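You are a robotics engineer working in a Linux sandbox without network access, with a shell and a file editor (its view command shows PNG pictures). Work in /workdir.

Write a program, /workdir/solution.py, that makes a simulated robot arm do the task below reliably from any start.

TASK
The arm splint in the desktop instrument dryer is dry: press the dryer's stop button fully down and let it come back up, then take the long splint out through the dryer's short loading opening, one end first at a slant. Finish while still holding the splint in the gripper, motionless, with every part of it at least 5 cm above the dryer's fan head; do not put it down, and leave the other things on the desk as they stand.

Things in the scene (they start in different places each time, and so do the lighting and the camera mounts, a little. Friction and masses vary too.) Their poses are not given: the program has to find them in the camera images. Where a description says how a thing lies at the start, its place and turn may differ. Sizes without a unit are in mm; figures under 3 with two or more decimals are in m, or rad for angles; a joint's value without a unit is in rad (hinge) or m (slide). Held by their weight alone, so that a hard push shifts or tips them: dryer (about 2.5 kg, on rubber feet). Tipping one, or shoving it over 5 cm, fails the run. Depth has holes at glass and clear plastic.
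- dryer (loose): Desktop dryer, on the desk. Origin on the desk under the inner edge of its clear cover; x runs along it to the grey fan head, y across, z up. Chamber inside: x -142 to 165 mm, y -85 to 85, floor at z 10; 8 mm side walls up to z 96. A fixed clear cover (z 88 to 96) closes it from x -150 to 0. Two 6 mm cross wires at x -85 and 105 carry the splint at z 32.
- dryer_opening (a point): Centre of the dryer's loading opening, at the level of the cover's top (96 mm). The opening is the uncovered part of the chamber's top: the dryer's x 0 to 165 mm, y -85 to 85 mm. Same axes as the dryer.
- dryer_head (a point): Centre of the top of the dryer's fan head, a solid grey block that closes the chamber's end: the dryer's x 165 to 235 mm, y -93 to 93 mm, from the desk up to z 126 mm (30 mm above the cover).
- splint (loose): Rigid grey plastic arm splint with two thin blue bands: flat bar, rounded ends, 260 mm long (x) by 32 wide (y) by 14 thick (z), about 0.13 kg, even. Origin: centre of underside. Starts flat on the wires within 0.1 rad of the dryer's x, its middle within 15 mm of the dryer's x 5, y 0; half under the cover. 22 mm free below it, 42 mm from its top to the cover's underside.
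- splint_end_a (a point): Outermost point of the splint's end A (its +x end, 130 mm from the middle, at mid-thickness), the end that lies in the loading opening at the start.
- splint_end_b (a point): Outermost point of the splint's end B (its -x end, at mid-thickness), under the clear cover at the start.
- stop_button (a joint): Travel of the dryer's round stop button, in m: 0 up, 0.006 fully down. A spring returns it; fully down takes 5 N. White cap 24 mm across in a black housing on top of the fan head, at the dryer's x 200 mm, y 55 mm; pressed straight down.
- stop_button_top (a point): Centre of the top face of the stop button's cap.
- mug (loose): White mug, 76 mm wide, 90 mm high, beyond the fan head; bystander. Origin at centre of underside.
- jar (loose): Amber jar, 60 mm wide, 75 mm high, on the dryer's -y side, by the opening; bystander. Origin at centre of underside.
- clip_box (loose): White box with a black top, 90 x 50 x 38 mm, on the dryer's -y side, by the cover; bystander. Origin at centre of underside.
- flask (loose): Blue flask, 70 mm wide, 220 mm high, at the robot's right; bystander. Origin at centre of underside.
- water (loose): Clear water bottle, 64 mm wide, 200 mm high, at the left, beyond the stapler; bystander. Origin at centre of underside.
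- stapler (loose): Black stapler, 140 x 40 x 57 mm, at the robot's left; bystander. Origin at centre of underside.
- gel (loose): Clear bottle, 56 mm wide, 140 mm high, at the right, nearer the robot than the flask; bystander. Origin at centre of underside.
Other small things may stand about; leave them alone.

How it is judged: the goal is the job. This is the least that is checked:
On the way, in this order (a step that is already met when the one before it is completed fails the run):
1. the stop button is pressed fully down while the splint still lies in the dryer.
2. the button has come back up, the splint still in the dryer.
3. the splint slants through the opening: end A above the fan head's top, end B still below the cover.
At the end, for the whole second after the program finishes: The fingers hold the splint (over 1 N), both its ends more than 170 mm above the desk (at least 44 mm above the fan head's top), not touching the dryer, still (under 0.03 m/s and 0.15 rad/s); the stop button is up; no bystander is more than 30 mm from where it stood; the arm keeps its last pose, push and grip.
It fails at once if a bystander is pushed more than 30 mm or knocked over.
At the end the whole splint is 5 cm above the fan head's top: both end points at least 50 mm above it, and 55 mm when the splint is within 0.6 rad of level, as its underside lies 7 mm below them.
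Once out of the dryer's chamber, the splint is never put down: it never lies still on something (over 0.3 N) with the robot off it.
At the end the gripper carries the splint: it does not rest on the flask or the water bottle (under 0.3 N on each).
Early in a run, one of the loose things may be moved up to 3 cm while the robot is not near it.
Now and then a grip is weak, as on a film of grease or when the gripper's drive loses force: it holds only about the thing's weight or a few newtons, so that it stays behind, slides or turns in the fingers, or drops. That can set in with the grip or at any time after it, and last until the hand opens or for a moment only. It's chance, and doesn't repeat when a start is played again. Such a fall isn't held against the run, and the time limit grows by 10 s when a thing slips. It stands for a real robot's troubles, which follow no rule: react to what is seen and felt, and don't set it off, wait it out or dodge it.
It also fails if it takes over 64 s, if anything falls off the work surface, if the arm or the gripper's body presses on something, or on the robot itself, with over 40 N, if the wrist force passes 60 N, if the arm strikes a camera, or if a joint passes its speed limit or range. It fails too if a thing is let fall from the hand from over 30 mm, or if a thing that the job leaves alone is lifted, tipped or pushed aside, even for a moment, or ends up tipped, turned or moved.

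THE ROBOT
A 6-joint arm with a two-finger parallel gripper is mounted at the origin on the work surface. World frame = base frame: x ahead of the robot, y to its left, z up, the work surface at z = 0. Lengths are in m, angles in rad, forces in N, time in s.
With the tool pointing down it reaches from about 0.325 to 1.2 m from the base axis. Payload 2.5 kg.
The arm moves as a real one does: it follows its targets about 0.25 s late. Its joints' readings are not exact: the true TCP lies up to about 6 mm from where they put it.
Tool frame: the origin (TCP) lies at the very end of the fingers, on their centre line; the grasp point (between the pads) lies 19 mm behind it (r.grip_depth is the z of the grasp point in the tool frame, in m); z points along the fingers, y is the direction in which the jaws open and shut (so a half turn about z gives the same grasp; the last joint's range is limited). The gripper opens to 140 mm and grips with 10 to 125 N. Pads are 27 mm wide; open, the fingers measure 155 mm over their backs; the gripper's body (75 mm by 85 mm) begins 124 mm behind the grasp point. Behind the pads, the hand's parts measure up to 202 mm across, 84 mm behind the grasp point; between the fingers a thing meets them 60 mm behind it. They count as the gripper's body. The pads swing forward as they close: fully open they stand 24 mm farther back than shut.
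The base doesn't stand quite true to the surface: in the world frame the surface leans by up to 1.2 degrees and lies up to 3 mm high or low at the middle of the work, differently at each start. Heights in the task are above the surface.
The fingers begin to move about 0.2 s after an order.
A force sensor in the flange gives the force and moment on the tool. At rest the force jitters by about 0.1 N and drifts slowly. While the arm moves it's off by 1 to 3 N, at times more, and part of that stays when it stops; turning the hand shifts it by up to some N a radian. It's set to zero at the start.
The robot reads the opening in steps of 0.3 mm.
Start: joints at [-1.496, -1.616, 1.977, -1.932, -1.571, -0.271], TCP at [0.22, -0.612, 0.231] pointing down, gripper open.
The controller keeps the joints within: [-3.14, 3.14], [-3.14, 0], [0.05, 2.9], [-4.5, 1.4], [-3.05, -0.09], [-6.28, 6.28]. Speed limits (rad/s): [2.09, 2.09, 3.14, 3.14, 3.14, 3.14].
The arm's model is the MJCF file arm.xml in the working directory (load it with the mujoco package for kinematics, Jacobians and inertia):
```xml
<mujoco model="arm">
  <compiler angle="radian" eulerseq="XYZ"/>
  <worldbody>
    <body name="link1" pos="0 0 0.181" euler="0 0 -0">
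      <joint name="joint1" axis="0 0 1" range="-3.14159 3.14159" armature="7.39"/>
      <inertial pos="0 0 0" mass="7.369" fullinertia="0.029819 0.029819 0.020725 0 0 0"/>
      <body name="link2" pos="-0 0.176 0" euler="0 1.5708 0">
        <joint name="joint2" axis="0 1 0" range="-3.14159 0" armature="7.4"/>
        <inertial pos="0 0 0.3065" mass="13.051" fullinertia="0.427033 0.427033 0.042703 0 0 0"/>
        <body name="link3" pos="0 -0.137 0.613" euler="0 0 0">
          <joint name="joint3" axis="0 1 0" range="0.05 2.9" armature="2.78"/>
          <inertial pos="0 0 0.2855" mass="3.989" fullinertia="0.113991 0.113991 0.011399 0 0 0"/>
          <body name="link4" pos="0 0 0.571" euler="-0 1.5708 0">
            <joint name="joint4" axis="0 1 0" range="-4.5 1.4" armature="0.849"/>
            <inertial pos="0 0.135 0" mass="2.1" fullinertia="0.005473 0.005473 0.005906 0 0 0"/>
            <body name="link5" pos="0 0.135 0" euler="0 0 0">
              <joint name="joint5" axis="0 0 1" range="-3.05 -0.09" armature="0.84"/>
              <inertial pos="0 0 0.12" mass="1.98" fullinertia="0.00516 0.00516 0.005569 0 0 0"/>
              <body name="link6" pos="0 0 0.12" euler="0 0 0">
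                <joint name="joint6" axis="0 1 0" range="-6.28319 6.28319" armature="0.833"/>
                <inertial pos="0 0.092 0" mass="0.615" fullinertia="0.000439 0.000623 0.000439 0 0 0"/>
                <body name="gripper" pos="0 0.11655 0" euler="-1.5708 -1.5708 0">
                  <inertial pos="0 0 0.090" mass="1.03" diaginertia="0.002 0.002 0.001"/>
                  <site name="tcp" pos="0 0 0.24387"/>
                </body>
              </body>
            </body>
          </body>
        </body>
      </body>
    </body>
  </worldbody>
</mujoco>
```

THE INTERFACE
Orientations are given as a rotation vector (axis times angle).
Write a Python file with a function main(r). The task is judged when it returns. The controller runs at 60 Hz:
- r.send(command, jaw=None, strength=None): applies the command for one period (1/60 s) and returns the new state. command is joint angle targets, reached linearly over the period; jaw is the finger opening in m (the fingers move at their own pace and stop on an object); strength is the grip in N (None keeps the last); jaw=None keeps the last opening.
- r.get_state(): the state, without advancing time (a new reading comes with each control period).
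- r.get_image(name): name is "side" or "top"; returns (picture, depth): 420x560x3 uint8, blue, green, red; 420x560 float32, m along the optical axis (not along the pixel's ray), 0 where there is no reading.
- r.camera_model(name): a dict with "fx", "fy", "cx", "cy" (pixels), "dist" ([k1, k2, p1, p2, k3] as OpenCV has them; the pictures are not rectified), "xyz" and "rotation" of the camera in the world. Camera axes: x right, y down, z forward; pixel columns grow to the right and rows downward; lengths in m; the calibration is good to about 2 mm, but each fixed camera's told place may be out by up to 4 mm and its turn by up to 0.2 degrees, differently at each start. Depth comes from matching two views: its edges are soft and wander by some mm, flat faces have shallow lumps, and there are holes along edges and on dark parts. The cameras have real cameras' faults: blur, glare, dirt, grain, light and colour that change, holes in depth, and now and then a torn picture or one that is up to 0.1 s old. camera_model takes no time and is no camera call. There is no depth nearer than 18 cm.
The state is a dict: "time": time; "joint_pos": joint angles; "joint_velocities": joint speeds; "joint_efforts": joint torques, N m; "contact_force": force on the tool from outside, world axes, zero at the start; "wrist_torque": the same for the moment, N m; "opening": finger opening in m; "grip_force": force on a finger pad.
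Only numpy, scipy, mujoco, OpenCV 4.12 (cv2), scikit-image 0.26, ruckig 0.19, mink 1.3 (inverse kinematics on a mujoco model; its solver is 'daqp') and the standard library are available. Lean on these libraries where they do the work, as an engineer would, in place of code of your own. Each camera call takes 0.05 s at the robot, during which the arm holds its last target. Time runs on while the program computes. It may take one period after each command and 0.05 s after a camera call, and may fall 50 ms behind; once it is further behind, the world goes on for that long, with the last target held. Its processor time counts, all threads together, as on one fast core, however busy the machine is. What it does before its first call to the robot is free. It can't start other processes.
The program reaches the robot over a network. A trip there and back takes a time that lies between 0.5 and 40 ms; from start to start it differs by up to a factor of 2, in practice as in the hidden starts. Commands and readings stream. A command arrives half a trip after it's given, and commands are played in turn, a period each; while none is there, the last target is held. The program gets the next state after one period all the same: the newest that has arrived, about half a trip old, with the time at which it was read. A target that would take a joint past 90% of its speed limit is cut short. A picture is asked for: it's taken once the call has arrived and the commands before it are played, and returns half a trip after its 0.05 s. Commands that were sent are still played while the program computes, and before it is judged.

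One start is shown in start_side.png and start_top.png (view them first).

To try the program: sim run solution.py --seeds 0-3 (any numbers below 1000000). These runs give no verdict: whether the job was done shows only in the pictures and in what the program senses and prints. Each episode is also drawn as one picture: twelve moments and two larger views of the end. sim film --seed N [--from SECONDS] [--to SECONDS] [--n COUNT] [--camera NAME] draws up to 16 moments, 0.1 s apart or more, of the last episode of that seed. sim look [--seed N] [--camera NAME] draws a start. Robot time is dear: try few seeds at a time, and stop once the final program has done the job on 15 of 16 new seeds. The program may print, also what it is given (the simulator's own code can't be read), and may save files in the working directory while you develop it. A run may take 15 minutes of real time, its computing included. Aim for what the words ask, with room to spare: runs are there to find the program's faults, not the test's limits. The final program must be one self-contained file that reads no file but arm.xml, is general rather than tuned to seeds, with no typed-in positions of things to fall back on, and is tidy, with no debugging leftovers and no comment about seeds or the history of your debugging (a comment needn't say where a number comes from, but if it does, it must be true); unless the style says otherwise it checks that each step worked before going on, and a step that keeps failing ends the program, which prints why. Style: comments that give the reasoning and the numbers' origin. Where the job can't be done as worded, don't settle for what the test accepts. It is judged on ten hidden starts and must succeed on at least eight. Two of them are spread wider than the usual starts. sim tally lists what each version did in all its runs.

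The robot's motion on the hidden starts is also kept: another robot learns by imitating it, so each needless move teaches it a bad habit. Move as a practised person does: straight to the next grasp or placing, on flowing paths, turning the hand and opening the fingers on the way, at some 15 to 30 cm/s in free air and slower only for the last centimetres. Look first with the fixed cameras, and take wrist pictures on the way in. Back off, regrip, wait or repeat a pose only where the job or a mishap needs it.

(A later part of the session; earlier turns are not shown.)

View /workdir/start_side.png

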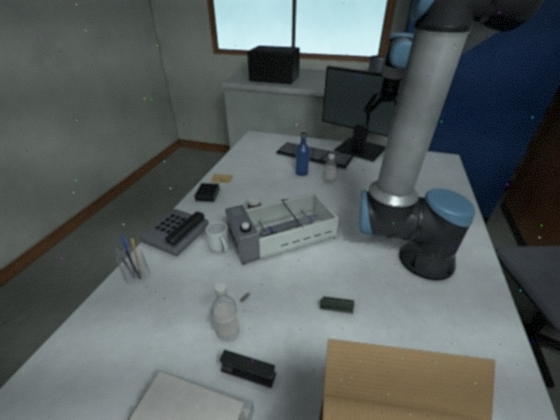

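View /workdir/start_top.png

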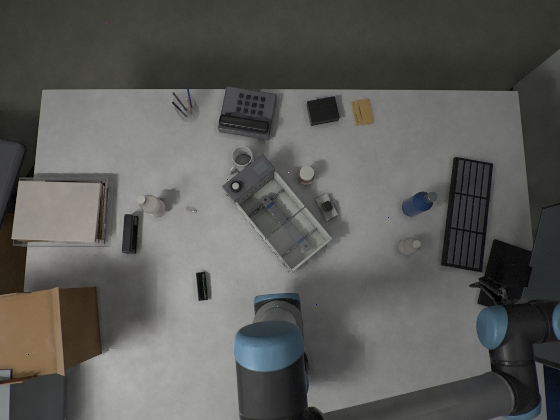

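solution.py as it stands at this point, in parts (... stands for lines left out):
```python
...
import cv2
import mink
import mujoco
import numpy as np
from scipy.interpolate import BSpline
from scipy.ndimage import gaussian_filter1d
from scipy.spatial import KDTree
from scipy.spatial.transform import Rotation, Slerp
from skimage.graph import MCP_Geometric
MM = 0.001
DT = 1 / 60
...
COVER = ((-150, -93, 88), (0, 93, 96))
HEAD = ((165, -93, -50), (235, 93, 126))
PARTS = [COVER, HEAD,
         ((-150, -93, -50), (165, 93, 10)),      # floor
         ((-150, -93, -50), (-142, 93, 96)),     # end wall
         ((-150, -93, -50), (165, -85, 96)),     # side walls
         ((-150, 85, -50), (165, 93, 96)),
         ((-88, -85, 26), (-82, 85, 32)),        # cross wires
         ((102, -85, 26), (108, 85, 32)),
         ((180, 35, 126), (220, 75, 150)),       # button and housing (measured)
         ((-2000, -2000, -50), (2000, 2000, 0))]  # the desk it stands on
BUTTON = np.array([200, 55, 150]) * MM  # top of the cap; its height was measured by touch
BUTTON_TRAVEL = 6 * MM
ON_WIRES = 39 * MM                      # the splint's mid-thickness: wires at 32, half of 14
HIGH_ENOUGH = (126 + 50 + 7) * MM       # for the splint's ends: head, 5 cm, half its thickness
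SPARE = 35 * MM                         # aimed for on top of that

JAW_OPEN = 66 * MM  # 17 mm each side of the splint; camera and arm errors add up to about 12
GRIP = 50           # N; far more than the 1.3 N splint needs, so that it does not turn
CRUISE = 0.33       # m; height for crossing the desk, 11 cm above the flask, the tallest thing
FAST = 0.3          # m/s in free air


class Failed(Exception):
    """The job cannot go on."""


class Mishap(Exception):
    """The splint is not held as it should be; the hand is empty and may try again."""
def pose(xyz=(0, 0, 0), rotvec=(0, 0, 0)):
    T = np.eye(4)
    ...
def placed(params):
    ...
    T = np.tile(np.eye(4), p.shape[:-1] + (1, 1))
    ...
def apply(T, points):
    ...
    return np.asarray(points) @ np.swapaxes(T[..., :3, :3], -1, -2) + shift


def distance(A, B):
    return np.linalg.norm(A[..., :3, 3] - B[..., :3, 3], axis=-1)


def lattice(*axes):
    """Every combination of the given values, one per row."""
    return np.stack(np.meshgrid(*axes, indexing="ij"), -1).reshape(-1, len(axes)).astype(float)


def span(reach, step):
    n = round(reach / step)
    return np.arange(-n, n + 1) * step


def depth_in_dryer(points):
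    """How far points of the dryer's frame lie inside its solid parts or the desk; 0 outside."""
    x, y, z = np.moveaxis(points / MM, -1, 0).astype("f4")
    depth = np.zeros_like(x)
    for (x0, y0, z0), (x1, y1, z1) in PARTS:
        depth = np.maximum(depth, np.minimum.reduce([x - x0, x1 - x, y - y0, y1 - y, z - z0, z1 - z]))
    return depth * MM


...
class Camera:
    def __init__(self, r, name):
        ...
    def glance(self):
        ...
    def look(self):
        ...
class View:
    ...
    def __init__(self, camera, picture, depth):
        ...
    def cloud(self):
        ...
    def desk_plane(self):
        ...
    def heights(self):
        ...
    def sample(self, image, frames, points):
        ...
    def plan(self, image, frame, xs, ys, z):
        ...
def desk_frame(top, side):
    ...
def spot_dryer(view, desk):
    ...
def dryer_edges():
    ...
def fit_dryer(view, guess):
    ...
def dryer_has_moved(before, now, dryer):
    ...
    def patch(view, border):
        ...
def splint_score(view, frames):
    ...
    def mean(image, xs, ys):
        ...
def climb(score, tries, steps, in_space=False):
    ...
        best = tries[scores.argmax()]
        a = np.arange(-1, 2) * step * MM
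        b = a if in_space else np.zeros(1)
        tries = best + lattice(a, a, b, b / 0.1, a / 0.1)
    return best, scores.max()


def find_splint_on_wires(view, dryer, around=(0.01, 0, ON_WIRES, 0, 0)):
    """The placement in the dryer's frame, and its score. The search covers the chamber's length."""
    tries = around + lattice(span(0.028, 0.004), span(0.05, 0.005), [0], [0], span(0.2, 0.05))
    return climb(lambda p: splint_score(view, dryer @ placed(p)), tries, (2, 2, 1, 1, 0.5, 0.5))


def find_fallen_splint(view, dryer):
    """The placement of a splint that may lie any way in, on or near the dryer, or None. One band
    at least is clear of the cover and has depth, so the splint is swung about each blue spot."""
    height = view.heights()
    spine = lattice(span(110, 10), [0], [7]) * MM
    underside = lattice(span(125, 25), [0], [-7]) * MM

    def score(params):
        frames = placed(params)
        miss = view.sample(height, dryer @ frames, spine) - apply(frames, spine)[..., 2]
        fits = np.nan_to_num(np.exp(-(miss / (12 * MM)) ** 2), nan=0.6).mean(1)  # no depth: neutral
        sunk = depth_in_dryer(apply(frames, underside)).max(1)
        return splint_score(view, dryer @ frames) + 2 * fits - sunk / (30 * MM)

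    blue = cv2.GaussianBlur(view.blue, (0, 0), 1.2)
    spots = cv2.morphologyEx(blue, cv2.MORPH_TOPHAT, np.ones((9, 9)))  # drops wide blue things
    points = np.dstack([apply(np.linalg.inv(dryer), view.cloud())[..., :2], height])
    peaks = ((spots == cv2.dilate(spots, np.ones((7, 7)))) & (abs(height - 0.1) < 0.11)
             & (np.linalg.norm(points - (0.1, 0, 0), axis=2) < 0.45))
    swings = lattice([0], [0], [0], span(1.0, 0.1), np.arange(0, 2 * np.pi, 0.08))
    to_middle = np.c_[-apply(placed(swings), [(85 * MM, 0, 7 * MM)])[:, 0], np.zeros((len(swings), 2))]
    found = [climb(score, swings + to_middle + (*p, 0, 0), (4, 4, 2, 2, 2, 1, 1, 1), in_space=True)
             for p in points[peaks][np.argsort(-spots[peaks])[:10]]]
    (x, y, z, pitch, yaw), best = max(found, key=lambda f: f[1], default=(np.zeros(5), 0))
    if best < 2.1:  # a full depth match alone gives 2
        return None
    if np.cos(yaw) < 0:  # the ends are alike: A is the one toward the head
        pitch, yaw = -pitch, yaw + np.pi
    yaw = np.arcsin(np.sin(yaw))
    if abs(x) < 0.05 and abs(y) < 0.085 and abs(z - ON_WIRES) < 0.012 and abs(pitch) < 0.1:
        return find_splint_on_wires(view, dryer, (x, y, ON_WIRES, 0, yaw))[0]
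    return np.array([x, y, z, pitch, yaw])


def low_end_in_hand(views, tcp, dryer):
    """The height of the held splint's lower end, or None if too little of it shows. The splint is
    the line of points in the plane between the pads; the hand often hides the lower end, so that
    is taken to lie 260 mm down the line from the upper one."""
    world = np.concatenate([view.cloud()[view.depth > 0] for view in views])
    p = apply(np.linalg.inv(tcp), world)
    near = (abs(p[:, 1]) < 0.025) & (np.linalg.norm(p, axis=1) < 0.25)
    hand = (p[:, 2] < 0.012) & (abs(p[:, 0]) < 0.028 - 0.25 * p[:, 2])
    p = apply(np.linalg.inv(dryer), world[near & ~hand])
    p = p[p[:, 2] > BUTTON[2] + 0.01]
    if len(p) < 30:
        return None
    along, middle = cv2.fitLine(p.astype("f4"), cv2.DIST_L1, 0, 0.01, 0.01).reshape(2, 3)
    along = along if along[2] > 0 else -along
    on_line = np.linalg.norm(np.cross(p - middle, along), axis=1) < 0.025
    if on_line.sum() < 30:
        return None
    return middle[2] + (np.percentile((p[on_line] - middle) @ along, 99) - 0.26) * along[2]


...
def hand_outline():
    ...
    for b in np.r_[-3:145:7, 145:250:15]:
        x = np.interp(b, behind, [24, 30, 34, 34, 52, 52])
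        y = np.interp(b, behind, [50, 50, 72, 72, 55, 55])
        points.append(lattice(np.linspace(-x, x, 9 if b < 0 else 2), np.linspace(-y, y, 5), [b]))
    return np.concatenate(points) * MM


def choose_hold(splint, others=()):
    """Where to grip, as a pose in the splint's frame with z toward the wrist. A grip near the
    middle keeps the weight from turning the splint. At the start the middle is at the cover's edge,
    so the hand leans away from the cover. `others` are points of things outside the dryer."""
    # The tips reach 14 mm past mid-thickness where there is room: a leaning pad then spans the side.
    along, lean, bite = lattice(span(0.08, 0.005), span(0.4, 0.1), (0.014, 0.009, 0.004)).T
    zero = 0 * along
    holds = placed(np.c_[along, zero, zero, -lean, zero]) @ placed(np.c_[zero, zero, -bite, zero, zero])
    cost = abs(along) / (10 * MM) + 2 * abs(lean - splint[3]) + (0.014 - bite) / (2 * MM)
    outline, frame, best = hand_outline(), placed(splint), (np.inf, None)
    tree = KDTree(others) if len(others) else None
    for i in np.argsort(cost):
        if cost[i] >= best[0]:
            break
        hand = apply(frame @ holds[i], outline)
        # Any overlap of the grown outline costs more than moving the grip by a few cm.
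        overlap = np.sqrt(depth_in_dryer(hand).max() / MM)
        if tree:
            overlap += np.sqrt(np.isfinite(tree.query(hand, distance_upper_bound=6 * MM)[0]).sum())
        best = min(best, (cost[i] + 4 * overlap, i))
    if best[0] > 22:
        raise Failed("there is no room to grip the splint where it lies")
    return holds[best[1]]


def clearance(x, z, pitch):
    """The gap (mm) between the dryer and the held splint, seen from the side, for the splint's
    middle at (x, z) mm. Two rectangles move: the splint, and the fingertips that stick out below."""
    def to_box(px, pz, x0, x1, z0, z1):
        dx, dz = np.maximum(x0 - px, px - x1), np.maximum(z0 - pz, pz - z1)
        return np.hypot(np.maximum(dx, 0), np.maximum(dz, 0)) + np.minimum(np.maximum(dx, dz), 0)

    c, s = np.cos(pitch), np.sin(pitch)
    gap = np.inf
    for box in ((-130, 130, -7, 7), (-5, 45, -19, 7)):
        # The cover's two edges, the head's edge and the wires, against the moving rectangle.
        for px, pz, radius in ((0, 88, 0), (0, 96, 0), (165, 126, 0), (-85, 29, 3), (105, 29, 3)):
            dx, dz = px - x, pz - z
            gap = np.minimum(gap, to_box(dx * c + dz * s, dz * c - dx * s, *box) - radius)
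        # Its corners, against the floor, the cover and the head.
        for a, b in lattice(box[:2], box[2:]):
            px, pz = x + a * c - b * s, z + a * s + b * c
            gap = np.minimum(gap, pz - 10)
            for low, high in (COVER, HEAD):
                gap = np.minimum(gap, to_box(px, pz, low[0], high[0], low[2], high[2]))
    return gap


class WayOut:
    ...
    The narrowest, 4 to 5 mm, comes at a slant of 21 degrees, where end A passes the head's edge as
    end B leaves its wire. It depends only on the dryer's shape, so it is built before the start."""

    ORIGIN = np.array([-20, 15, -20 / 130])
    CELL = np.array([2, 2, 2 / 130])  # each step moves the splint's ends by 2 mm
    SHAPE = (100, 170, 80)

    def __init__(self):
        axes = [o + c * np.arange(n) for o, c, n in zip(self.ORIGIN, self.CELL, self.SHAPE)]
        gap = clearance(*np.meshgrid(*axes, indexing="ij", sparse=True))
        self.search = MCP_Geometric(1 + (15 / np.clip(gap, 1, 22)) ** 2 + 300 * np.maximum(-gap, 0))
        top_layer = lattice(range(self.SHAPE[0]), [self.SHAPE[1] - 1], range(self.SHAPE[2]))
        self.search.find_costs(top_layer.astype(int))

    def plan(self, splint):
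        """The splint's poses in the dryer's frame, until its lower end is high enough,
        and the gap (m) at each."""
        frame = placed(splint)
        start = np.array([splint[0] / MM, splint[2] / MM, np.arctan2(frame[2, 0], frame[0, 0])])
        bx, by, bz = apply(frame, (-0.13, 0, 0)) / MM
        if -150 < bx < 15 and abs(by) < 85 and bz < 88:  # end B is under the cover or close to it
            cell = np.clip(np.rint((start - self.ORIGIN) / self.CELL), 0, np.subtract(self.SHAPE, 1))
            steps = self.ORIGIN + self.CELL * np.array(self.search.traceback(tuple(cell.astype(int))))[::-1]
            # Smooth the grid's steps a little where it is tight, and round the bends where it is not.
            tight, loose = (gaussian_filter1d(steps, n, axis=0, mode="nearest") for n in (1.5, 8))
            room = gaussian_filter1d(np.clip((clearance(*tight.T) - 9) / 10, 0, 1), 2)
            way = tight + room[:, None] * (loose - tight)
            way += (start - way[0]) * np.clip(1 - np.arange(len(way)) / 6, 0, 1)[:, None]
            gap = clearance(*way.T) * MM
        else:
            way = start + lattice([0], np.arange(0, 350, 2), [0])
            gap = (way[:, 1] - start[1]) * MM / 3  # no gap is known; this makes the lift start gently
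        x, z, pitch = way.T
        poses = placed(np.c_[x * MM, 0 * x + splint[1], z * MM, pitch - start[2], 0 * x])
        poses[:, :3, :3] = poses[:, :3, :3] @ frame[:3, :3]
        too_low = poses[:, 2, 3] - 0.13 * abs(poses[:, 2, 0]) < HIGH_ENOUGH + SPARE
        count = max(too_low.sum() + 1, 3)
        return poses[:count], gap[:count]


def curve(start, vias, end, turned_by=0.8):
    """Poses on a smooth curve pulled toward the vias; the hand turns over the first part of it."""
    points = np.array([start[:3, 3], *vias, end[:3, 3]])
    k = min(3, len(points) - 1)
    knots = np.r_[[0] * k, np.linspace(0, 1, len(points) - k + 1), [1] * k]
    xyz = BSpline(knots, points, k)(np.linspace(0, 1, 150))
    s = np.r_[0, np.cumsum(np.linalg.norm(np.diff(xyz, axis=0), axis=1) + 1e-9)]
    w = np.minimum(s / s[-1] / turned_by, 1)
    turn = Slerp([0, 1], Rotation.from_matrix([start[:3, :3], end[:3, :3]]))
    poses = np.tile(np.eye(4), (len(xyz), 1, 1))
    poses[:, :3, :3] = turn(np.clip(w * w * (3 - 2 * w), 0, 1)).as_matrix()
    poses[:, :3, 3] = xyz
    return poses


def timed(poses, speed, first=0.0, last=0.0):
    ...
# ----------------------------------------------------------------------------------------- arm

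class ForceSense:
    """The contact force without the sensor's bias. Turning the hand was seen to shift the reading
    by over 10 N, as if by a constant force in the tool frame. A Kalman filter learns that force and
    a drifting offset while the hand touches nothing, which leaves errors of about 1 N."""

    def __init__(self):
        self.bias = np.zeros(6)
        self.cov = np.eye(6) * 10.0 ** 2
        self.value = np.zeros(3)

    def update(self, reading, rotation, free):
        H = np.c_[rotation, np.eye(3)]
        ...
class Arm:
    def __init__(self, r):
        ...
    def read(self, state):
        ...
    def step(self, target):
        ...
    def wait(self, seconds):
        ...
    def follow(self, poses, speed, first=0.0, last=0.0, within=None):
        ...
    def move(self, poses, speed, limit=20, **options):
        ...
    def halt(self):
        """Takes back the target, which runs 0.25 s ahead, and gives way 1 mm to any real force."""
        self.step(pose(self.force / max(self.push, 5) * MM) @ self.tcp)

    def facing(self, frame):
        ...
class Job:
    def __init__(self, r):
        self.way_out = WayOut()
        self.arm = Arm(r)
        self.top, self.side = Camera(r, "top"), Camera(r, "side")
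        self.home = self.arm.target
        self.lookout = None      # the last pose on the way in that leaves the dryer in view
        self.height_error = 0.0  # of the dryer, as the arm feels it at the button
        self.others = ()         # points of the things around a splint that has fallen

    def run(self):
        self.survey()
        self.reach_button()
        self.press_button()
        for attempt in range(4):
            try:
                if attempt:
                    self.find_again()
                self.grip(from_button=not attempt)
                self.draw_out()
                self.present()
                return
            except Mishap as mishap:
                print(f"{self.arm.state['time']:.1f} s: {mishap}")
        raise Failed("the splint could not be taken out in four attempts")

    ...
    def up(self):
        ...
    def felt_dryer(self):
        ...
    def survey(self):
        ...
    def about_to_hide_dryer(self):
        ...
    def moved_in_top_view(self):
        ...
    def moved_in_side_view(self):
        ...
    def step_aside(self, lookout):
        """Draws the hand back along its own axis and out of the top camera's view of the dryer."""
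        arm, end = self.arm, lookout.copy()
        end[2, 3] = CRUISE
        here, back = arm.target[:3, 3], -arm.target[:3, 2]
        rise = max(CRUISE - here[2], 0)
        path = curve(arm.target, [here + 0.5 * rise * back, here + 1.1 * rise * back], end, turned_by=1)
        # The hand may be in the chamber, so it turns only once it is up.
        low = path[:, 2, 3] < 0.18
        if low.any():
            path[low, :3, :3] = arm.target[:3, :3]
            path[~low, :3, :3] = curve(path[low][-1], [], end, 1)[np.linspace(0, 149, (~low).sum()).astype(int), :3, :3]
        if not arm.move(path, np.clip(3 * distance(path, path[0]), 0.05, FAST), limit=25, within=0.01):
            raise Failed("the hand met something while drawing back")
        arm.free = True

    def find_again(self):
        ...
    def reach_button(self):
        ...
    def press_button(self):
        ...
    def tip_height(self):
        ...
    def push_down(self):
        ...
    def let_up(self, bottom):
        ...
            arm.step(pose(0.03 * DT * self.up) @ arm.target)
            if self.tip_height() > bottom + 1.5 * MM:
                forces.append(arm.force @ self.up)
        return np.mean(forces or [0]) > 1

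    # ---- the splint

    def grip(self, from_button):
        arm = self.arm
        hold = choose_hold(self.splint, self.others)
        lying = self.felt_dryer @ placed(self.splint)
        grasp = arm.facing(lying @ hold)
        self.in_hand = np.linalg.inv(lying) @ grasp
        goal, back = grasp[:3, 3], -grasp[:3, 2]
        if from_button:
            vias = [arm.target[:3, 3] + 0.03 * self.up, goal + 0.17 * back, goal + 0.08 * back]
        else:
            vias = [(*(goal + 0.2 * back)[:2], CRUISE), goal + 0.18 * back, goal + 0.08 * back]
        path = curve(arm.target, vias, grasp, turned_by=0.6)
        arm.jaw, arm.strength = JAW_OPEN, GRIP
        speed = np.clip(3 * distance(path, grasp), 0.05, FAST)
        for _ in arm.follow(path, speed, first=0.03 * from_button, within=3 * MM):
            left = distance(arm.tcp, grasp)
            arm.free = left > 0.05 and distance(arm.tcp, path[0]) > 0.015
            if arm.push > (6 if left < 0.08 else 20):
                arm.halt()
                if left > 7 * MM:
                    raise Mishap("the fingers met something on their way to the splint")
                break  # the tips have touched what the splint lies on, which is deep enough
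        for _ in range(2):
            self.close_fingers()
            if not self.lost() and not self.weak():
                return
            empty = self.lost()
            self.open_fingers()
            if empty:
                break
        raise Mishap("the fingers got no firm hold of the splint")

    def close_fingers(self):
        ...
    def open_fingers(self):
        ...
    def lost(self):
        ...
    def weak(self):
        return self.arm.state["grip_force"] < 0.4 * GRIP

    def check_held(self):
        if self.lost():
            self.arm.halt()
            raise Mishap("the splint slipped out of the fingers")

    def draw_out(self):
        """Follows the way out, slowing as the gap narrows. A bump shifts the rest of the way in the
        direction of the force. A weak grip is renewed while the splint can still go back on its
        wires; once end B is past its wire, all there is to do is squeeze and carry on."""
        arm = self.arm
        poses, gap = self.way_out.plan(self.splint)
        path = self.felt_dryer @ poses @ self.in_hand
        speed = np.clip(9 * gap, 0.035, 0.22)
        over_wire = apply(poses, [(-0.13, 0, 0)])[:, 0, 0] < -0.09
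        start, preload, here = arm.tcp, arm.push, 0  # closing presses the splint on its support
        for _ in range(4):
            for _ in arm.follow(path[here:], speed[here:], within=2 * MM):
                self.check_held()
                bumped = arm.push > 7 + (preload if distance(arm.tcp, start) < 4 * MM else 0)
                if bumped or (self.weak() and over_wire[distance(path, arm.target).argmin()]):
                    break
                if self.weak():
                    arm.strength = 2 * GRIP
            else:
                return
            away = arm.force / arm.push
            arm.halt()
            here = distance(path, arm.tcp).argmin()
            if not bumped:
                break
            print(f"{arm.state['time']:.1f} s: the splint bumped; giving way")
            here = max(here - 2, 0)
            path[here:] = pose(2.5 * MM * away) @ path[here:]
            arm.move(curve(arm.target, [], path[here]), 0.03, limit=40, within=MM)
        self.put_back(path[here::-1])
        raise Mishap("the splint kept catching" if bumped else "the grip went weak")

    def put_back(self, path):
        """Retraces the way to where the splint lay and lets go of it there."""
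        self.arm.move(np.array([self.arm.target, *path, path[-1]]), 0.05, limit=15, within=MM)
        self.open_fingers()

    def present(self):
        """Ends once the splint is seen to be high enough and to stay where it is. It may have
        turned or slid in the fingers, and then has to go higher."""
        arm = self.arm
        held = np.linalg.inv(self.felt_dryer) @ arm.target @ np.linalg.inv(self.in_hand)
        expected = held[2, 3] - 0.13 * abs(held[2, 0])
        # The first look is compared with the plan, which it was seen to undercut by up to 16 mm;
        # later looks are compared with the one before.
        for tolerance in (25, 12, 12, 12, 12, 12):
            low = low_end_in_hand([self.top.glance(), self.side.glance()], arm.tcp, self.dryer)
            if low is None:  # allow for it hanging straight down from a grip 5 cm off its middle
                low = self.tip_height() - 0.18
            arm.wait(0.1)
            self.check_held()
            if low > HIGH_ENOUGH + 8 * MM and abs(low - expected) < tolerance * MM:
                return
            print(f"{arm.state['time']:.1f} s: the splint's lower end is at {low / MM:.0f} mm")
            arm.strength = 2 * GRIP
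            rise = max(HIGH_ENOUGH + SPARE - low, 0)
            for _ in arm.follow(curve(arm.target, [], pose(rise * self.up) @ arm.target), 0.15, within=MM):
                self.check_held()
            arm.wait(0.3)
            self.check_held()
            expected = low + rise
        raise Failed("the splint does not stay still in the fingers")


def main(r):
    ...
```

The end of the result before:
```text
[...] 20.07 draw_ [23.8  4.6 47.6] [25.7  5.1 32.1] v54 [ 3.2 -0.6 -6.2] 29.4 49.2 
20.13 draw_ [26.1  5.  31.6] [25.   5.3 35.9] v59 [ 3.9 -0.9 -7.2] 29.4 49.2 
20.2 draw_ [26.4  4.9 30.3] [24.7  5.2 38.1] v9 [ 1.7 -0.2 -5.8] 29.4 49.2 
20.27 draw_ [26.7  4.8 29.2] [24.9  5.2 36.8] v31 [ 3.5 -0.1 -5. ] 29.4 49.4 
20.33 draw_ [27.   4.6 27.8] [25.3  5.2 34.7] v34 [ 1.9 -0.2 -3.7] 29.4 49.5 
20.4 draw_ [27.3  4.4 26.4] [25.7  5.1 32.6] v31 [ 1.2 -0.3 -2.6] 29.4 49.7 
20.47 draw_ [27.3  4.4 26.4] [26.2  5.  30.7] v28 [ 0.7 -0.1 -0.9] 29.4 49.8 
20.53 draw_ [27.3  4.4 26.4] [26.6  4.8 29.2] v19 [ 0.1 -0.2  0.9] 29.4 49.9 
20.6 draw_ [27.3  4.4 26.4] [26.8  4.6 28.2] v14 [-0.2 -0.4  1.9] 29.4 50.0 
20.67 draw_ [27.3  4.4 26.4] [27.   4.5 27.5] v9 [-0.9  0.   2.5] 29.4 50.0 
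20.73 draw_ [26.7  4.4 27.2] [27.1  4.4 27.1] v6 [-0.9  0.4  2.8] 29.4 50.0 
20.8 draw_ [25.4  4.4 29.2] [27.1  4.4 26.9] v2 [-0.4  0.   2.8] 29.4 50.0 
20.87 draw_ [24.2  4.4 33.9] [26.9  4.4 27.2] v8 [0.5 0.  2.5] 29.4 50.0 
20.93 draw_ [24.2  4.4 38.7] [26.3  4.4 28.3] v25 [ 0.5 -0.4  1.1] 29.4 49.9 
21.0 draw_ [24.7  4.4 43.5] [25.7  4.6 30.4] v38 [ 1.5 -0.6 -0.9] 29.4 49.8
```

```bash
cd /workdir; cat > f.py <<'E'
import pickle,sys,time
import solution as S
from solution import *
np.set_printoptions(suppress=True,linewidth=200,precision=1)
class R:
    def __init__(s,m): s.m=m
    def camera_model(s,n): return s.m[n]
oc=S.climb;raw=[]
def cl(*a,**k):
    x=oc(*a,**k)
    if k.get('in_space'): raw.append(x)
    return x
S.climb=cl;ims=[]
for s in sys.argv[1:]:
    d=pickle.load(open(f'data/r{s}.pkl','rb'));r=R(d['m'])
    for n,i,D,sp in d['notes']:
        fr=[p[2] for p in d['pics'] if p[0]=='top' and p[1]<=i][-3:] 
        v=View(Camera(r,'top'),*(np.clip(c,np.minimum(a,b),np.maximum(a,b)) for a,b,c in zip(*fr)))
        raw.clear();o=find_fallen_splint(v,D);raw.sort(key=lambda x:-x[1])
        print(s,n,o if o is None else o*[1e3,1e3,1e3,57.3,57.3],[(x[0]*[1e3,1e3,1e3,57.3,57.3],round(x[1],2)) for x in raw[:1]],[round(x[1],2) for x in raw[1:5]])
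        im=np.exp(v.plan(v.grey,D,np.arange(-.2,.3,.001),np.arange(-.15,.15,.001),.04)).T[::-1];ims.append(np.clip(im/im.mean()*120,0,255))
while len(ims)%3: ims.append(ims[0]*0)
cv2.imwrite('a.png',np.vstack([np.hstack(ims[i:i+3]) for i in range(0,len(ims),3)]).astype('u1'))
E
python f.py 12 13 14 15; sim film --seed 15 --from 11.6 --to 13.1 --n 16 --camera side
```

View /workdir/a.png

```text
12 survey [ 2.6 -6.5 39.   0.  -3.6] [(array([  2.1,  -6.5,  42.9,  -2.3, 356.4]), np.float64(3.35))] [np.float64(2.11), np.float64(2.08), np.float64(2.07), np.float64(1.99)]
12 find_again [19.2 -1.4 39.   0.  -1.4] [(array([18.7, -0.9, 40.6, -0.6, -1.1]), np.float64(3.34))] [np.float64(1.77), np.float64(1.74), np.float64(1.71), np.float64(1.69)]
13 survey [-1.3  9.7 39.   0.  -5.1] [(array([ -2.3,  10.7,  47.8,  -4. , 354.7]), np.float64(3.18))] [np.float64(2.26), np.float64(2.02), np.float64(1.95), np.float64(1.89)]
13 find_again [33.7 11.  39.   0.  -6.5] [(array([ 33.2,  11.5,  40.2,   1.7, 353.5]), np.float64(3.27))] [np.float64(2.16), np.float64(2.14), np.float64(2.04), np.float64(1.87)]
13 find_again [34.1 12.7 39.   0.  -7.3] [(array([ 34.1,  12.2,  35.9,   4.6, 353. ]), np.float64(3.3))] [np.float64(2.05), np.float64(1.99), np.float64(1.83), np.float64(1.82)]
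13 find_again [33.7 15.4 39.   0.  -8.2] [(array([ 33.7,  15.4,  38.7,   2.9, 351.8]), np.float64(3.19))] [np.float64(2.04), np.float64(2.01), np.float64(1.99), np.float64(1.98)]
14 survey [ 6.   2.2 39.   0.   2.3] [(array([ 6.5,  2.7, 40.7, -0.6,  2.3]), np.float64(3.15))] [np.float64(2.17), np.float64(2.01), np.float64(1.93), np.float64(1.74)]
14 find_again [34.4 13.8 39.   0.  11.5] [(array([33.9, 13.8, 32.4,  5.2, 12. ]), np.float64(3.28))] [np.float64(1.99), np.float64(1.91), np.float64(1.87), np.float64(1.74)]
14 find_again [33.9 17.6 39.   0.  11.5] [(array([33.4, 17.6, 32.7,  4.6, 12. ]), np.float64(3.25))] [np.float64(1.97), np.float64(1.96), np.float64(1.8), np.float64(1.69)]
14 find_again [32.9 21.4 39.   0.  11.7] [(array([32.4, 20.4, 33.9,  4. , 12. ]), np.float64(3.23))] [np.float64(2.06), np.float64(2.0), np.float64(1.77), np.float64(1.66)]
15 survey [10.  -6.3 44.8 -6.3 -2.5] [(array([ 10. ,  -6.3,  44.8,  -6.3, 357.6]), np.float64(3.13))] [np.float64(2.15), np.float64(2.13), np.float64(2.03), np.float64(1.84)]
15 find_again [35.8  4.7 39.   0.  10.9] [(array([35.8,  5.7, 35.1,  5.2, 11.5]), np.float64(3.25))] [np.float64(1.92), np.float64(1.89), np.float64(1.84), np.float64(1.77)]
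picture: /workdir/pics/part_0_15.png
```

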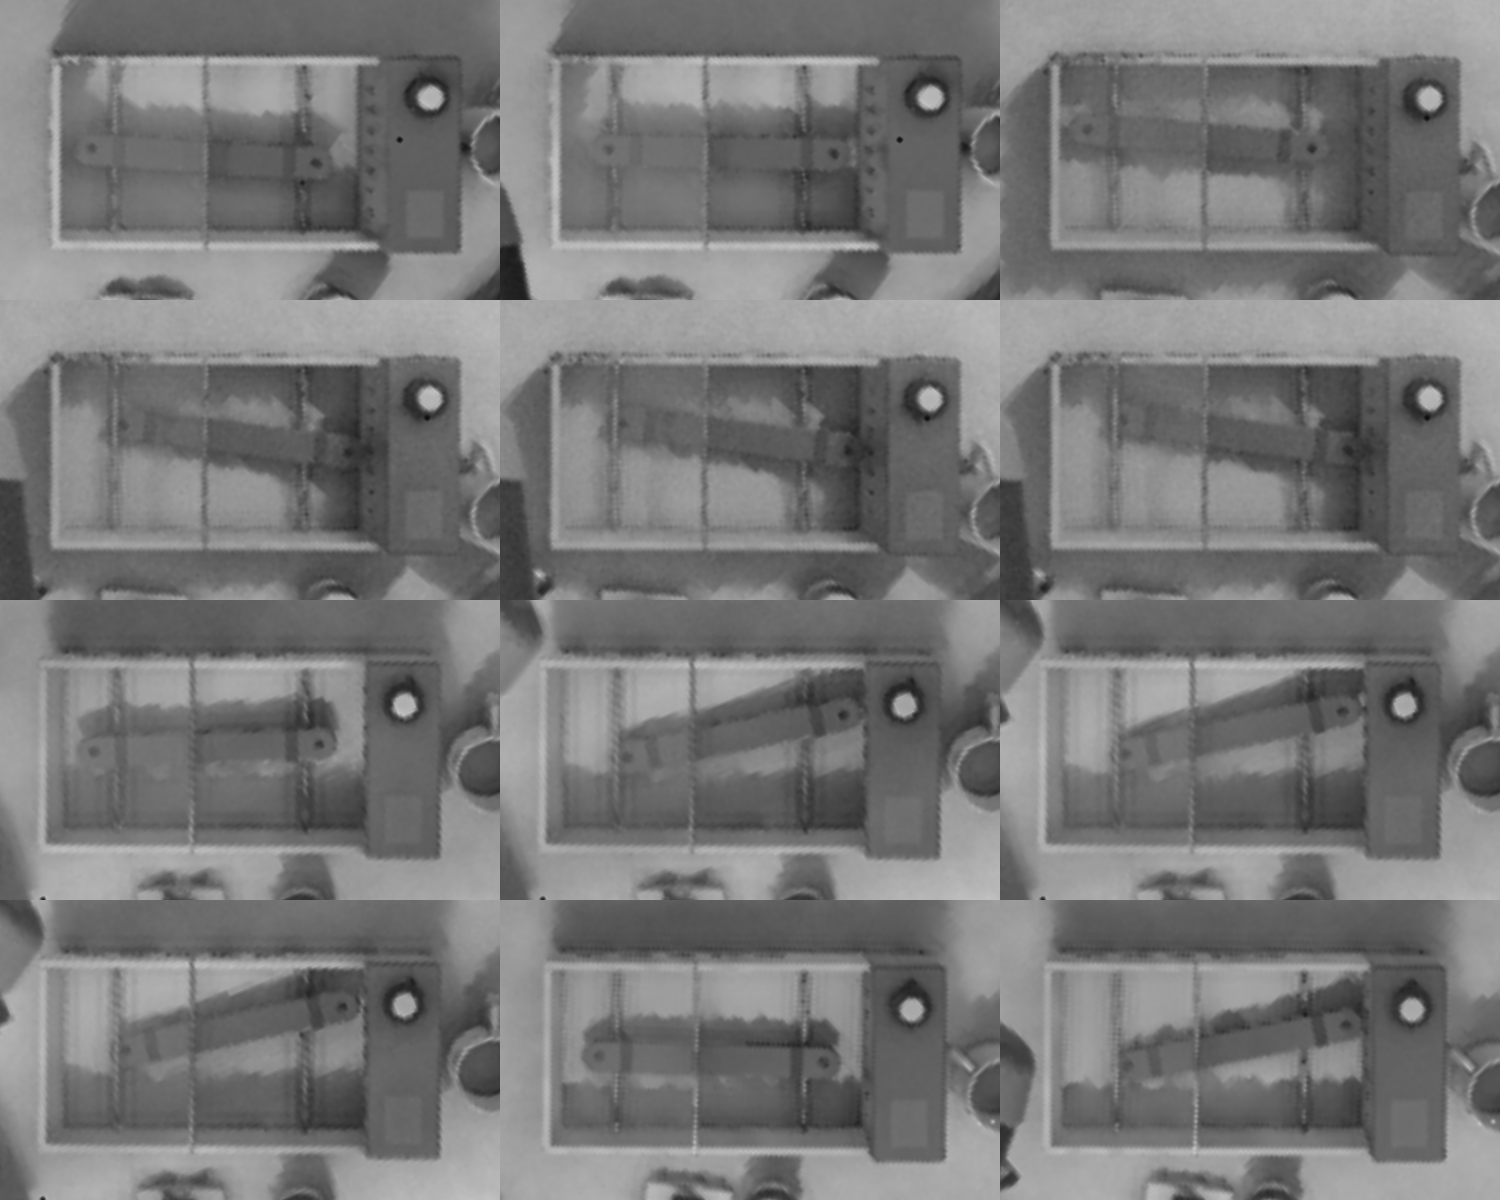

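```bash
cd /workdir; python - <<'E'
s=open('solution.py').read()
def rep(a,b):
    global s
    assert s.count(a)==1,(s.count(a),a)
    s=s.replace(a,b)
def between(a,b,new):
    global s
    i=s.index(a);j=s.index(b,i);s=s[:i]+new+s[j:]

rep('''def find_splint_on_wires(view, dryer, around=(0.01, 0, ON_WIRES, 0, 0)):
    """The placement in the dryer's frame, and its score. The search covers the chamber's length."""
    tries = around + lattice(span(0.028, 0.004), span(0.05, 0.005), [0], [0], span(0.2, 0.05))
''','''def find_splint_on_wires(view, dryer):
    """The placement in the dryer's frame, and its score. The search covers the chamber's length."""
    tries = lattice(0.01 + span(0.028, 0.004), span(0.05, 0.005), [ON_WIRES], [0], span(0.2, 0.05))
''')
rep('''        miss = view.sample(height, dryer @ frames, spine) - apply(frames, spine)[..., 2]
''','''        x, y, z = np.moveaxis(apply(frames, spine), -1, 0)
        miss = view.sample(height, dryer @ frames, spine) - z
        miss[(abs(x + 0.06) < 0.09) & (abs(y) < 0.085) & (z < 0.088)] = np.nan  # the cover smears depth
''')
between("    if abs(x) < 0.05 and abs(y) < 0.085 and abs(z - ON_WIRES)","\n\n\ndef low_end",'''    if abs(x) > 0.06 or abs(y) > 0.085 or z > 0.055 or abs(pitch) > 0.2:
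        return np.array([x, y, z, pitch, yaw])
    # Low in the chamber it has two ways to rest, which fix height and pitch better than depth can:
    # on both wires, or on the far wire with end B on the floor, 22 mm lower over about 200 mm.
    # B fits only 20 mm under its wire. In doubt the second is taken, as its way out suits both.
    level, level_score = climb(score, np.array([(x, y, ON_WIRES, 0, yaw)]), (1, 1, 0.5, 0.5))
    sunk, sunk_score = climb(score, np.array([(x, y, 31 * MM, 0.11, yaw)]), (1, 1, 0.5, 0.5))
    return sunk if sunk[0] - half_reach(yaw) > -0.105 and sunk_score > level_score - 0.1 else level''')
rep('''def depth_in_dryer(''','''def half_reach(yaw):
    """Half the splint's extent along the dryer when it is turned by yaw; its ends are half discs."""
    return (114 * np.cos(yaw) + 16) * MM


def depth_in_dryer(''')

rep("def choose_hold(splint, others=()):","def choose_hold(frames, others):")
rep('''    so the hand leans away from the cover. `others` are points of things outside the dryer."""''',
'''    so the hand leans away from the cover. The hand must have room at each of the splint's
    `frames`; `others` are points of things outside the dryer."""''')
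rep("2 * abs(lean - splint[3])","2 * abs(lean - np.arcsin(frames[0, 2, 0]))")
rep("outline, frame, best = hand_outline(), placed(splint), (np.inf, None)","outline, best = hand_outline(), (np.inf, None)")
rep("hand = apply(frame @ holds[i], outline)","hand = apply(frames @ holds[i], outline)")
rep("def clearance(x, z, pitch):","def clearance(x, z, pitch, half):")
rep('''middle at (x, z) mm. Two rectangles move: the splint, and the fingertips that stick out below."""''','''middle at (x, z) mm. Two rectangles move: the splint, reaching `half` mm each way, and the
    fingertips that stick out below it."""''')
rep("((-130, 130, -7, 7), (-5","((-half, half, -7, 7), (-5")
rep('''    def __init__(self):
        axes = [o''','''    def __init__(self, yaw):
        self.half = half_reach(yaw) / MM
        axes = [o''')
rep('''sparse=True))''','''sparse=True), self.half)''')
rep("def plan(self, splint):","def plan(self, frame):")
rep('''        frame = placed(splint)
        start = np.array([splint[0] / MM, splint[2] / MM,''','''        start = np.array([frame[0, 3] / MM, frame[2, 3] / MM,''')
rep("clearance(*tight.T)","clearance(*tight.T, self.half)")
rep("clearance(*way.T)","clearance(*way.T, self.half)")
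rep("0 * x + splint[1]","0 * x + frame[1, 3]")
rep('''def curve(start, vias, end, turned_by=0.8):
    """Poses on a smooth curve pulled toward the vias; the hand turns over the first part of it."""''','''def swivel_free(splint):
    """Poses that bring end B out from under its wire, where a fall tends to leave it.

    Wire and head are 247 mm apart, too close to tip the splint out. Turned to SWIVEL it reaches
    only 233 mm along the chamber and 139 across, which leaves 7 mm at each end and 15 at each wall.
    It turns in the plane it lies in, 1 mm up, which takes the fingers' load off its supports."""
    frame, (x, y, z, _, yaw) = placed(splint), splint
    slant = np.arctan2(frame[2, 0], frame[0, 0])
    normal = np.array([-np.sin(slant), 0, np.cos(slant)])
    end_a = x + half_reach(yaw) * np.cos(slant)
    poses = []
    for share in np.linspace(0, 1, 30):
        turn = share * (np.copysign(max(SWIVEL, abs(yaw)), yaw) - yaw)
        dx = end_a + share * (0.158 - end_a) - half_reach(yaw + turn) * np.cos(slant) - x
        moved = pose((x + dx, (1 - share) * y, z + dx * np.tan(slant) + min(5 * share, 1) * MM), turn * normal)
        moved[:3, :3] = moved[:3, :3] @ frame[:3, :3]
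        poses.append(moved)
    return np.array(poses)


def curve(start, vias, end, turning=(0, 0.8)):
    """Poses on a smooth curve pulled toward the vias; the hand turns between two shares of it."""''')
rep("w = np.minimum(s / s[-1] / turned_by, 1)","w = np.interp(s / s[-1], turning, (0, 1))")
rep("turned_by=0.6","turning=(0, 0.6)")
between("        path = curve(arm.target, [here + 0.5 * rise","        if not arm.move(path",'''        # The hand may be in the chamber, so it turns only once it is up.
        path = curve(arm.target, [here + 0.5 * rise * back, here + 1.1 * rise * back], end, turning=(0.4, 1))
''')
rep("FAST = 0.3          # m/s in free air\n","FAST = 0.3          # m/s in free air\nSWIVEL = 0.49       # rad; the turn that frees a splint caught under a wire, see swivel_free\n")
rep("        self.way_out = WayOut()\n","        self.way_straight, self.way_swivelled = WayOut(0), WayOut(SWIVEL)\n")
rep('''                self.grip(from_button=not attempt)
                self.draw_out()
''','''                poses, gaps, hold = self.plan()
                self.grip(hold, from_button=not attempt)
                self.draw_out(poses, gaps)
''')
rep('''    def grip(self, from_button):
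        arm = self.arm
        hold = choose_hold(self.splint, self.others)
''','''    def plan(self):
        """The splint's poses on its way out, the gap at each, and where to hold it."""
        lying = placed(self.splint)
        bx, by, bz = apply(lying, (-0.13, 0, 0)) / MM
        if -142 < bx < -76 and abs(by) < 85 and bz < 29:  # end B is under its wire
            swivel = swivel_free(self.splint)
            poses, gaps = self.way_swivelled.plan(swivel[-1])
            return (np.concatenate([swivel[:-1], poses]), np.r_[np.full(len(swivel) - 1, 6 * MM), gaps],
                    choose_hold(swivel[[0, -1]], self.others))
        way = self.way_swivelled if abs(self.splint[4]) > SWIVEL else self.way_straight
        return *way.plan(lying), choose_hold(lying[None], self.others)

    def grip(self, hold, from_button):
        arm = self.arm
''')
rep("gives way 1 mm to any real force","gives way 2.5 mm to any real force")
rep("self.force / max(self.push, 5) * MM","self.force / max(self.push, 5) * 2.5 * MM")
between("    def draw_out(self):","    def present",'''    def draw_out(self, poses, gaps):
        """Follows the way out, slowing as the gap narrows. After a bump it goes on from where it
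        has given way to. A weak grip is renewed while the splint can still go back on its wires;
        once end B is past its wire, all there is to do is squeeze and carry on."""
        arm = self.arm
        path = self.felt_dryer @ poses @ self.in_hand
        speed = np.clip(9 * gaps, 0.035, 0.22)
        can_go_back = apply(poses, [(-0.13, 0, 0)])[:, 0, 0] < -0.09
        start, preload, here = arm.tcp, arm.push, 0  # closing presses the splint on its support
        for _ in range(6):
            for _ in arm.follow(path[here:], speed[here:], within=2 * MM):
                self.check_held()
                # 10 N is well above the sensor's errors and well below the dryer's 25 N of weight.
                bumped = arm.push > 10 + (preload if distance(arm.tcp, start) < 4 * MM else 0)
                if bumped or (self.weak() and can_go_back[nearest(path, arm.target)]):
                    break
                if self.weak():
                    arm.strength = 2 * GRIP
            else:
                return
            here = min(nearest(path, arm.tcp), len(path) - 2)
            arm.halt()
            if not bumped:
                break
            print(f"{arm.state['time']:.1f} s: the splint bumped; giving way")
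            path[here:, :3, 3] += arm.target[:3, 3] - path[here, :3, 3]
            arm.wait(0.25)
        self.put_back(path[here::-1])
        raise Mishap("the splint kept catching" if bumped else "the grip went weak")

    def put_back(self, path):
        """Retraces the way until the splint rests, and lets go. It may hang lower in the fingers
        than before and land early, hence the low speed."""
        arm = self.arm
        for _ in arm.follow(np.array([arm.target, *path, path[-1]]), 0.025, within=MM):
            self.check_held()
            if arm.push > 8:
                arm.halt()
                break
        self.open_fingers()

''')
rep('''def lattice(''','''def nearest(poses, T):
    """The index of the pose most like T; a turn counts as the way of a point 15 cm out."""
    return np.argmin(distance(poses, T) + 0.1 * np.linalg.norm(poses[:, :3, :3] - T[:3, :3], axis=(1, 2)))


def lattice(''')
open('solution.py','w').write(s)
E
sed -i 's/^    if k.get(.in_space.): raw.append(x)/    if k.get("in_space"): raw.append(x)\n    else: print("      hyp",x[0][2],round(x[1],2),end="")/' f.py
python f.py 12 13 14 15 1 2 3 11 9
cat > g.py <<'E'
from solution import *
np.set_printoptions(suppress=True,linewidth=200,precision=1)
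W=WayOut(SWIVEL)
for sp in([.034,.013,.031,.11,-.12],[.035,0,.031,.11,0.01]):
  sw=swivel_free(np.array(sp));P,g=W.plan(sw[-1]);h=choose_hold(sw[[0,-1]],());print(h[:3,3]*1e3,np.degrees(np.arccos(h[2,2])))
  for T,gg in list(zip(np.r_[sw,P],np.r_[np.zeros(30),g]))[::5]: print(T[:3,3]*1e3,apply(T,[(-.13,0,0),(.13,0,0)]).ravel()*1e3,round(gg*1e3,1))
E
python g.py
```

```text
      hyp 0.039 3.28      hyp 0.031 3.2112 survey [ 2.6 -6.5 39.   0.  -3.6] [(array([  2.1,  -6.5,  41.9,  -1.7, 356.4]), np.float64(3.29))] [np.float64(2.19), np.float64(2.08), np.float64(2.07), np.float64(1.99)]
      hyp 0.039 3.32      hyp 0.031 3.2612 find_again [20.2 -0.9 39.   0.  -0.9] [(array([19.7, -0.9, 38.6,  0.6, -1.1]), np.float64(3.3))] [np.float64(1.85), np.float64(1.74), np.float64(1.69), np.float64(1.67)]
      hyp 0.039 3.09      hyp 0.031 3.0413 survey [-1.8 10.2 39.   0.  -4.8] [(array([ -2.3,  10.7,  47.8,  -4. , 354.7]), np.float64(3.13))] [np.float64(2.26), np.float64(2.02), np.float64(1.95), np.float64(1.89)]
      hyp 0.039 3.17      hyp 0.031 3.0813 find_again [34.7 10.5 31.   6.3 -6.2] [(array([ 33.2,  11.5,  40.2,   2.3, 353.5]), np.float64(3.23))] [np.float64(2.16), np.float64(2.14), np.float64(2.04), np.float64(1.87)]
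      hyp 0.039 3.17      hyp 0.031 3.1913 find_again [35.1 11.7 31.   6.3 -7.1] [(array([ 34.1,  12.2,  34.9,   5.2, 353. ]), np.float64(3.25))] [np.float64(2.05), np.float64(1.99), np.float64(1.85), np.float64(1.83)]
      hyp 0.039 3.11      hyp 0.031 3.0713 find_again [34.7 14.9 31.   6.3 -8.2] [(array([ 34.7,  13.4,  36.7,   4. , 353. ]), np.float64(3.15))] [np.float64(2.04), np.float64(2.01), np.float64(1.99), np.float64(1.98)]
      hyp 0.039 3.06      hyp 0.031 2.8914 survey [ 6.   2.2 39.   0.   2.3] [(array([ 6.5,  2.7, 39.7,  0. ,  2.3]), np.float64(3.05))] [np.float64(2.17), np.float64(2.01), np.float64(1.79), np.float64(1.74)]
      hyp 0.039 3.1      hyp 0.031 3.1614 find_again [33.9 14.3 31.   6.3 11.7] [(array([33.9, 13.8, 33.4,  4.6, 12. ]), np.float64(3.19))] [np.float64(1.99), np.float64(1.89), np.float64(1.87), np.float64(1.83)]
      hyp 0.039 3.02      hyp 0.031 3.1714 find_again [33.4 17.1 31.   6.3 12. ] [(array([33.4, 17.6, 32.7,  4.6, 12. ]), np.float64(3.16))] [np.float64(1.97), np.float64(1.96), np.float64(1.8), np.float64(1.61)]
      hyp 0.039 3.13      hyp 0.031 3.1414 find_again [33.4 21.3 31.   6.3 12. ] [(array([32.9, 20.8, 34.3,  4. , 12. ]), np.float64(3.18))] [np.float64(2.06), np.float64(2.0), np.float64(1.72), np.float64(1.62)]
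      hyp 0.039 3.02      hyp 0.031 2.8915 survey [10.3 -7.9 39.   0.  -1.6] [(array([ 10.3,  -7.4,  43.3,  -5.7, 357.6]), np.float64(3.07))] [np.float64(2.15), np.float64(2.13), np.float64(2.03), np.float64(1.84)]
      hyp 0.039 3.09      hyp 0.031 3.1415 find_again [36.8  4.7 31.   6.3 11.5] [(array([35.8,  5.7, 34.1,  5.7, 11.5]), np.float64(3.16))] [np.float64(1.92), np.float64(1.89), np.float64(1.84), np.float64(1.77)]
      hyp 0.039 3.17      hyp 0.031 3.091 survey [ 2.1 -3.4 39.   0.  -0.9] [(array([ 2.1, -3.4, 41.2, -1.1, -1.1]), np.float64(3.17))] [np.float64(2.21), np.float64(2.15), np.float64(2.01), np.float64(1.96)]
      hyp 0.039 3.33      hyp 0.031 3.312 survey [ 5.1  3.2 39.   0.  -3.9] [(array([  5.1,   2.7,  37.8,   0.6, 356.4]), np.float64(3.33))] [np.float64(2.1), np.float64(2.02), np.float64(1.99), np.float64(1.96)]
      hyp 0.039 3.23      hyp 0.031 3.23 survey [-2.7 -2.4 39.   0.  -3. ] [(array([ -2.7,  -1.9,  40. ,   0.6, 357. ]), np.float64(3.24))] [np.float64(2.26), np.float64(2.06), np.float64(2.0), np.float64(1.85)]
      hyp 0.039 2.35      hyp 0.031 2.311 survey [-1.5 10.4 39.   0.  -2.9] [(array([-1.5,  9.9, 37. , -0. , -2.9]), np.float64(2.38))] [np.float64(1.85), np.float64(1.69), np.float64(1.69), np.float64(1.54)]
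      hyp 0.039 3.0      hyp 0.031 2.839 survey [ 6.1 10.  39.   0.   4.6] [(array([ 6.1,  8. , 37.7, -3.4,  2.9]), np.float64(3.12))] [np.float64(2.11), np.float64(1.91), np.float64(1.9), np.float64(1.79)]
[  0.9   0.  -13.4] 17.188733853924724
[34. 13. 31.] [-94.3  28.5  16.7 162.3  -2.5  45.3] 0.0
[34.3 10.8 31.9] [-92.7  34.4  17.8 161.4 -12.9  46. ] 0.0
[35.1  8.5 32.1] [-90.2  40.3  18.2 160.4 -23.2  46.1] 0.0
[36.4  6.3 32.3] [-86.7  46.   18.6 159.4 -33.5  45.9] 0.0
[38.   4.  32.4] [-82.2  51.6  19.1 158.3 -43.5  45.8] 0.0
[40.1  1.8 32.7] [-76.8  57.   19.7 157.1 -53.4  45.7] 0.0
[42.1  0.  32.9] [-71.9  61.1  20.2 156.2 -61.1  45.6] 0.8
[42.   0.  42.8] [-71.4  61.1  25.1 155.4 -61.1  60.4] 6.7
[42.  0. 53.] [-69.7  61.1  26.8 153.7 -61.1  79.2] 7.9
[42.1  0.  63. ] [-67.3  61.1  28.2 151.4 -61.1  97.8] 9.7
[43.   0.  72.9] [-63.4  61.1  29.9 149.4 -61.1 115.9] 11.3
[46.9  0.  82.7] [-56.   61.1  31.9 149.8 -61.1 133.6] 10.7
[55.6  0.  91.9] [-43.5  61.1  34.1 154.7 -61.1 149.7] 17.1
[ 64.6   0.  101.5] [-30.5  61.1  37.2 159.7 -61.1 165.7] 18.0
[ 74.1   0.  111.2] [-17.3  61.1  41.8 165.5 -61.1 180.5] 19.3
[ 83.8   0.  121.1] [ -4.8  61.1  48.2 172.5 -61.1 193.9] 20.7
[ 93.2   0.  131. ] [  6.2  61.1  56.2 180.2 -61.1 205.8] 21.2
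[101.4   0.  141. ] [ 15.1  61.1  65.4 187.7 -61.1 216.6] 20.0
[107.6   0.  151. ] [ 21.5  61.1  75.1 193.7 -61.1 226.9] 17.9
[111.4   0.  161. ] [ 25.4  61.1  85.1 197.5 -61.1 236.9] 19.4
[113.2   0.  171. ] [ 27.2  61.1  95.1 199.2 -61.1 246.9] 21.4
[113.8   0.  181. ] [ 27.8  61.1 105.1 199.8 -61.1 256.9] 25.4
[114.   0. 191.] [ 27.9  61.1 115.1 200.  -61.1 266.9] 31.7
[114.   0. 201.] [ 28.   61.1 125.1 200.  -61.1 276.9] 38.4
[114.   0. 211.] [ 28.   61.1 135.1 200.  -61.1 286.9] 45.1
[114.   0. 221.] [ 28.   61.1 145.1 200.  -61.1 296.9] 52.8
[114.   0. 231.] [ 28.   61.1 155.1 200.  -61.1 306.9] 61.2
[114.   0. 241.] [ 28.   61.1 165.1 200.  -61.1 316.9] 70.0
[114.   0. 251.] [ 28.   61.1 175.1 200.  -61.1 326.9] 79.0
[114.   0. 261.] [ 28.   61.1 185.1 200.  -61.1 336.9] 88.3
[114.   0. 271.] [ 28.   61.1 195.1 200.  -61.1 346.9] 97.7
[114.   0. 281.] [ 28.   61.1 205.1 200.  -61.1 356.9] 107.3
[114.   0. 291.] [ 28.   61.1 215.1 200.  -61.1 366.9] 116.9
[  7.2   0.  -13.7] 11.459155902616434
[35.  0. 31.] [-94.2  -1.3  16.7 164.2   1.3  45.3] 0.0
[34.4  0.  31.8] [-94.2 -12.   17.6 163.1  12.   46. ] 0.0
[34.6  0.  32. ] [-92.6 -22.7  17.9 161.8  22.7  46. ] 0.0
[35.5  0.  32.1] [-89.4 -33.2  18.3 160.5  33.2  45.9] 0.0
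[37.2  0.  32.2] [-84.5 -43.5  18.8 159.   43.5  45.7] 0.0
[39.7  0.  32.5] [-78.1 -53.5  19.5 157.5  53.5  45.5] 0.0
[42.1  0.  32.8] [-71.9 -61.2  20.2 156.1  61.2  45.4] 0.7
[42.   0.  42.8] [-71.3 -61.2  25.1 155.4  61.2  60.4] 6.7
[42.  0. 53.] [-69.7 -61.2  26.8 153.7  61.2  79.2] 7.9
[42.1  0.  63. ] [-67.2 -61.2  28.2 151.4  61.2  97.8] 9.7
[43.   0.  72.9] [-63.3 -61.2  29.9 149.4  61.2 115.9] 11.3
[46.9  0.  82.7] [-55.9 -61.2  31.9 149.7  61.2 133.6] 10.7
[55.6  0.  91.9] [-43.5 -61.2  34.1 154.7  61.2 149.7] 17.1
[ 64.6   0.  101.5] [-30.5 -61.2  37.3 159.6  61.2 165.7] 18.0
[ 74.1   0.  111.2] [-17.3 -61.2  41.9 165.5  61.2 180.5] 19.3
[ 83.8   0.  121.1] [ -4.8 -61.2  48.2 172.4  61.2 193.9] 20.7
[ 93.2   0.  131. ] [  6.2 -61.2  56.2 180.2  61.2 205.8] 21.2
[101.4   0.  141. ] [ 15.1 -61.2  65.4 187.7  61.2 216.6] 20.0
[107.6   0.  151. ] [ 21.6 -61.2  75.2 193.7  61.2 226.8] 17.9
[111.4   0.  161. ] [ 25.4 -61.2  85.1 197.4  61.2 236.9] 19.4
[113.2   0.  171. ] [ 27.2 -61.2  95.1 199.2  61.2 246.9] 21.4
[113.8   0.  181. ] [ 27.8 -61.2 105.1 199.8  61.2 256.9] 25.4
[114.   0. 191.] [ 28.  -61.2 115.1 200.   61.2 266.9] 31.7
[114.   0. 201.] [ 28.  -61.2 125.1 200.   61.2 276.9] 38.4
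[114.   0. 211.] [ 28.  -61.2 135.1 200.   61.2 286.9] 45.1
[114.   0. 221.] [ 28.  -61.2 145.1 200.   61.2 296.9] 52.8
[114.   0. 231.] [ 28.  -61.2 155.1 200.   61.2 306.9] 61.2
[114.   0. 241.] [ 28.  -61.2 165.1 200.   61.2 316.9] 70.0
[114.   0. 251.] [ 28.  -61.2 175.1 200.   61.2 326.9] 79.0
[114.   0. 261.] [ 28.  -61.2 185.1 200.   61.2 336.9] 88.3
[114.   0. 271.] [ 28.  -61.2 195.1 200.   61.2 346.9] 97.7
[114.   0. 281.] [ 28.  -61.2 205.1 200.   61.2 356.9] 107.3
[114.   0. 291.] [ 28.  -61.2 215.1 200.   61.2 366.9] 116.9
```

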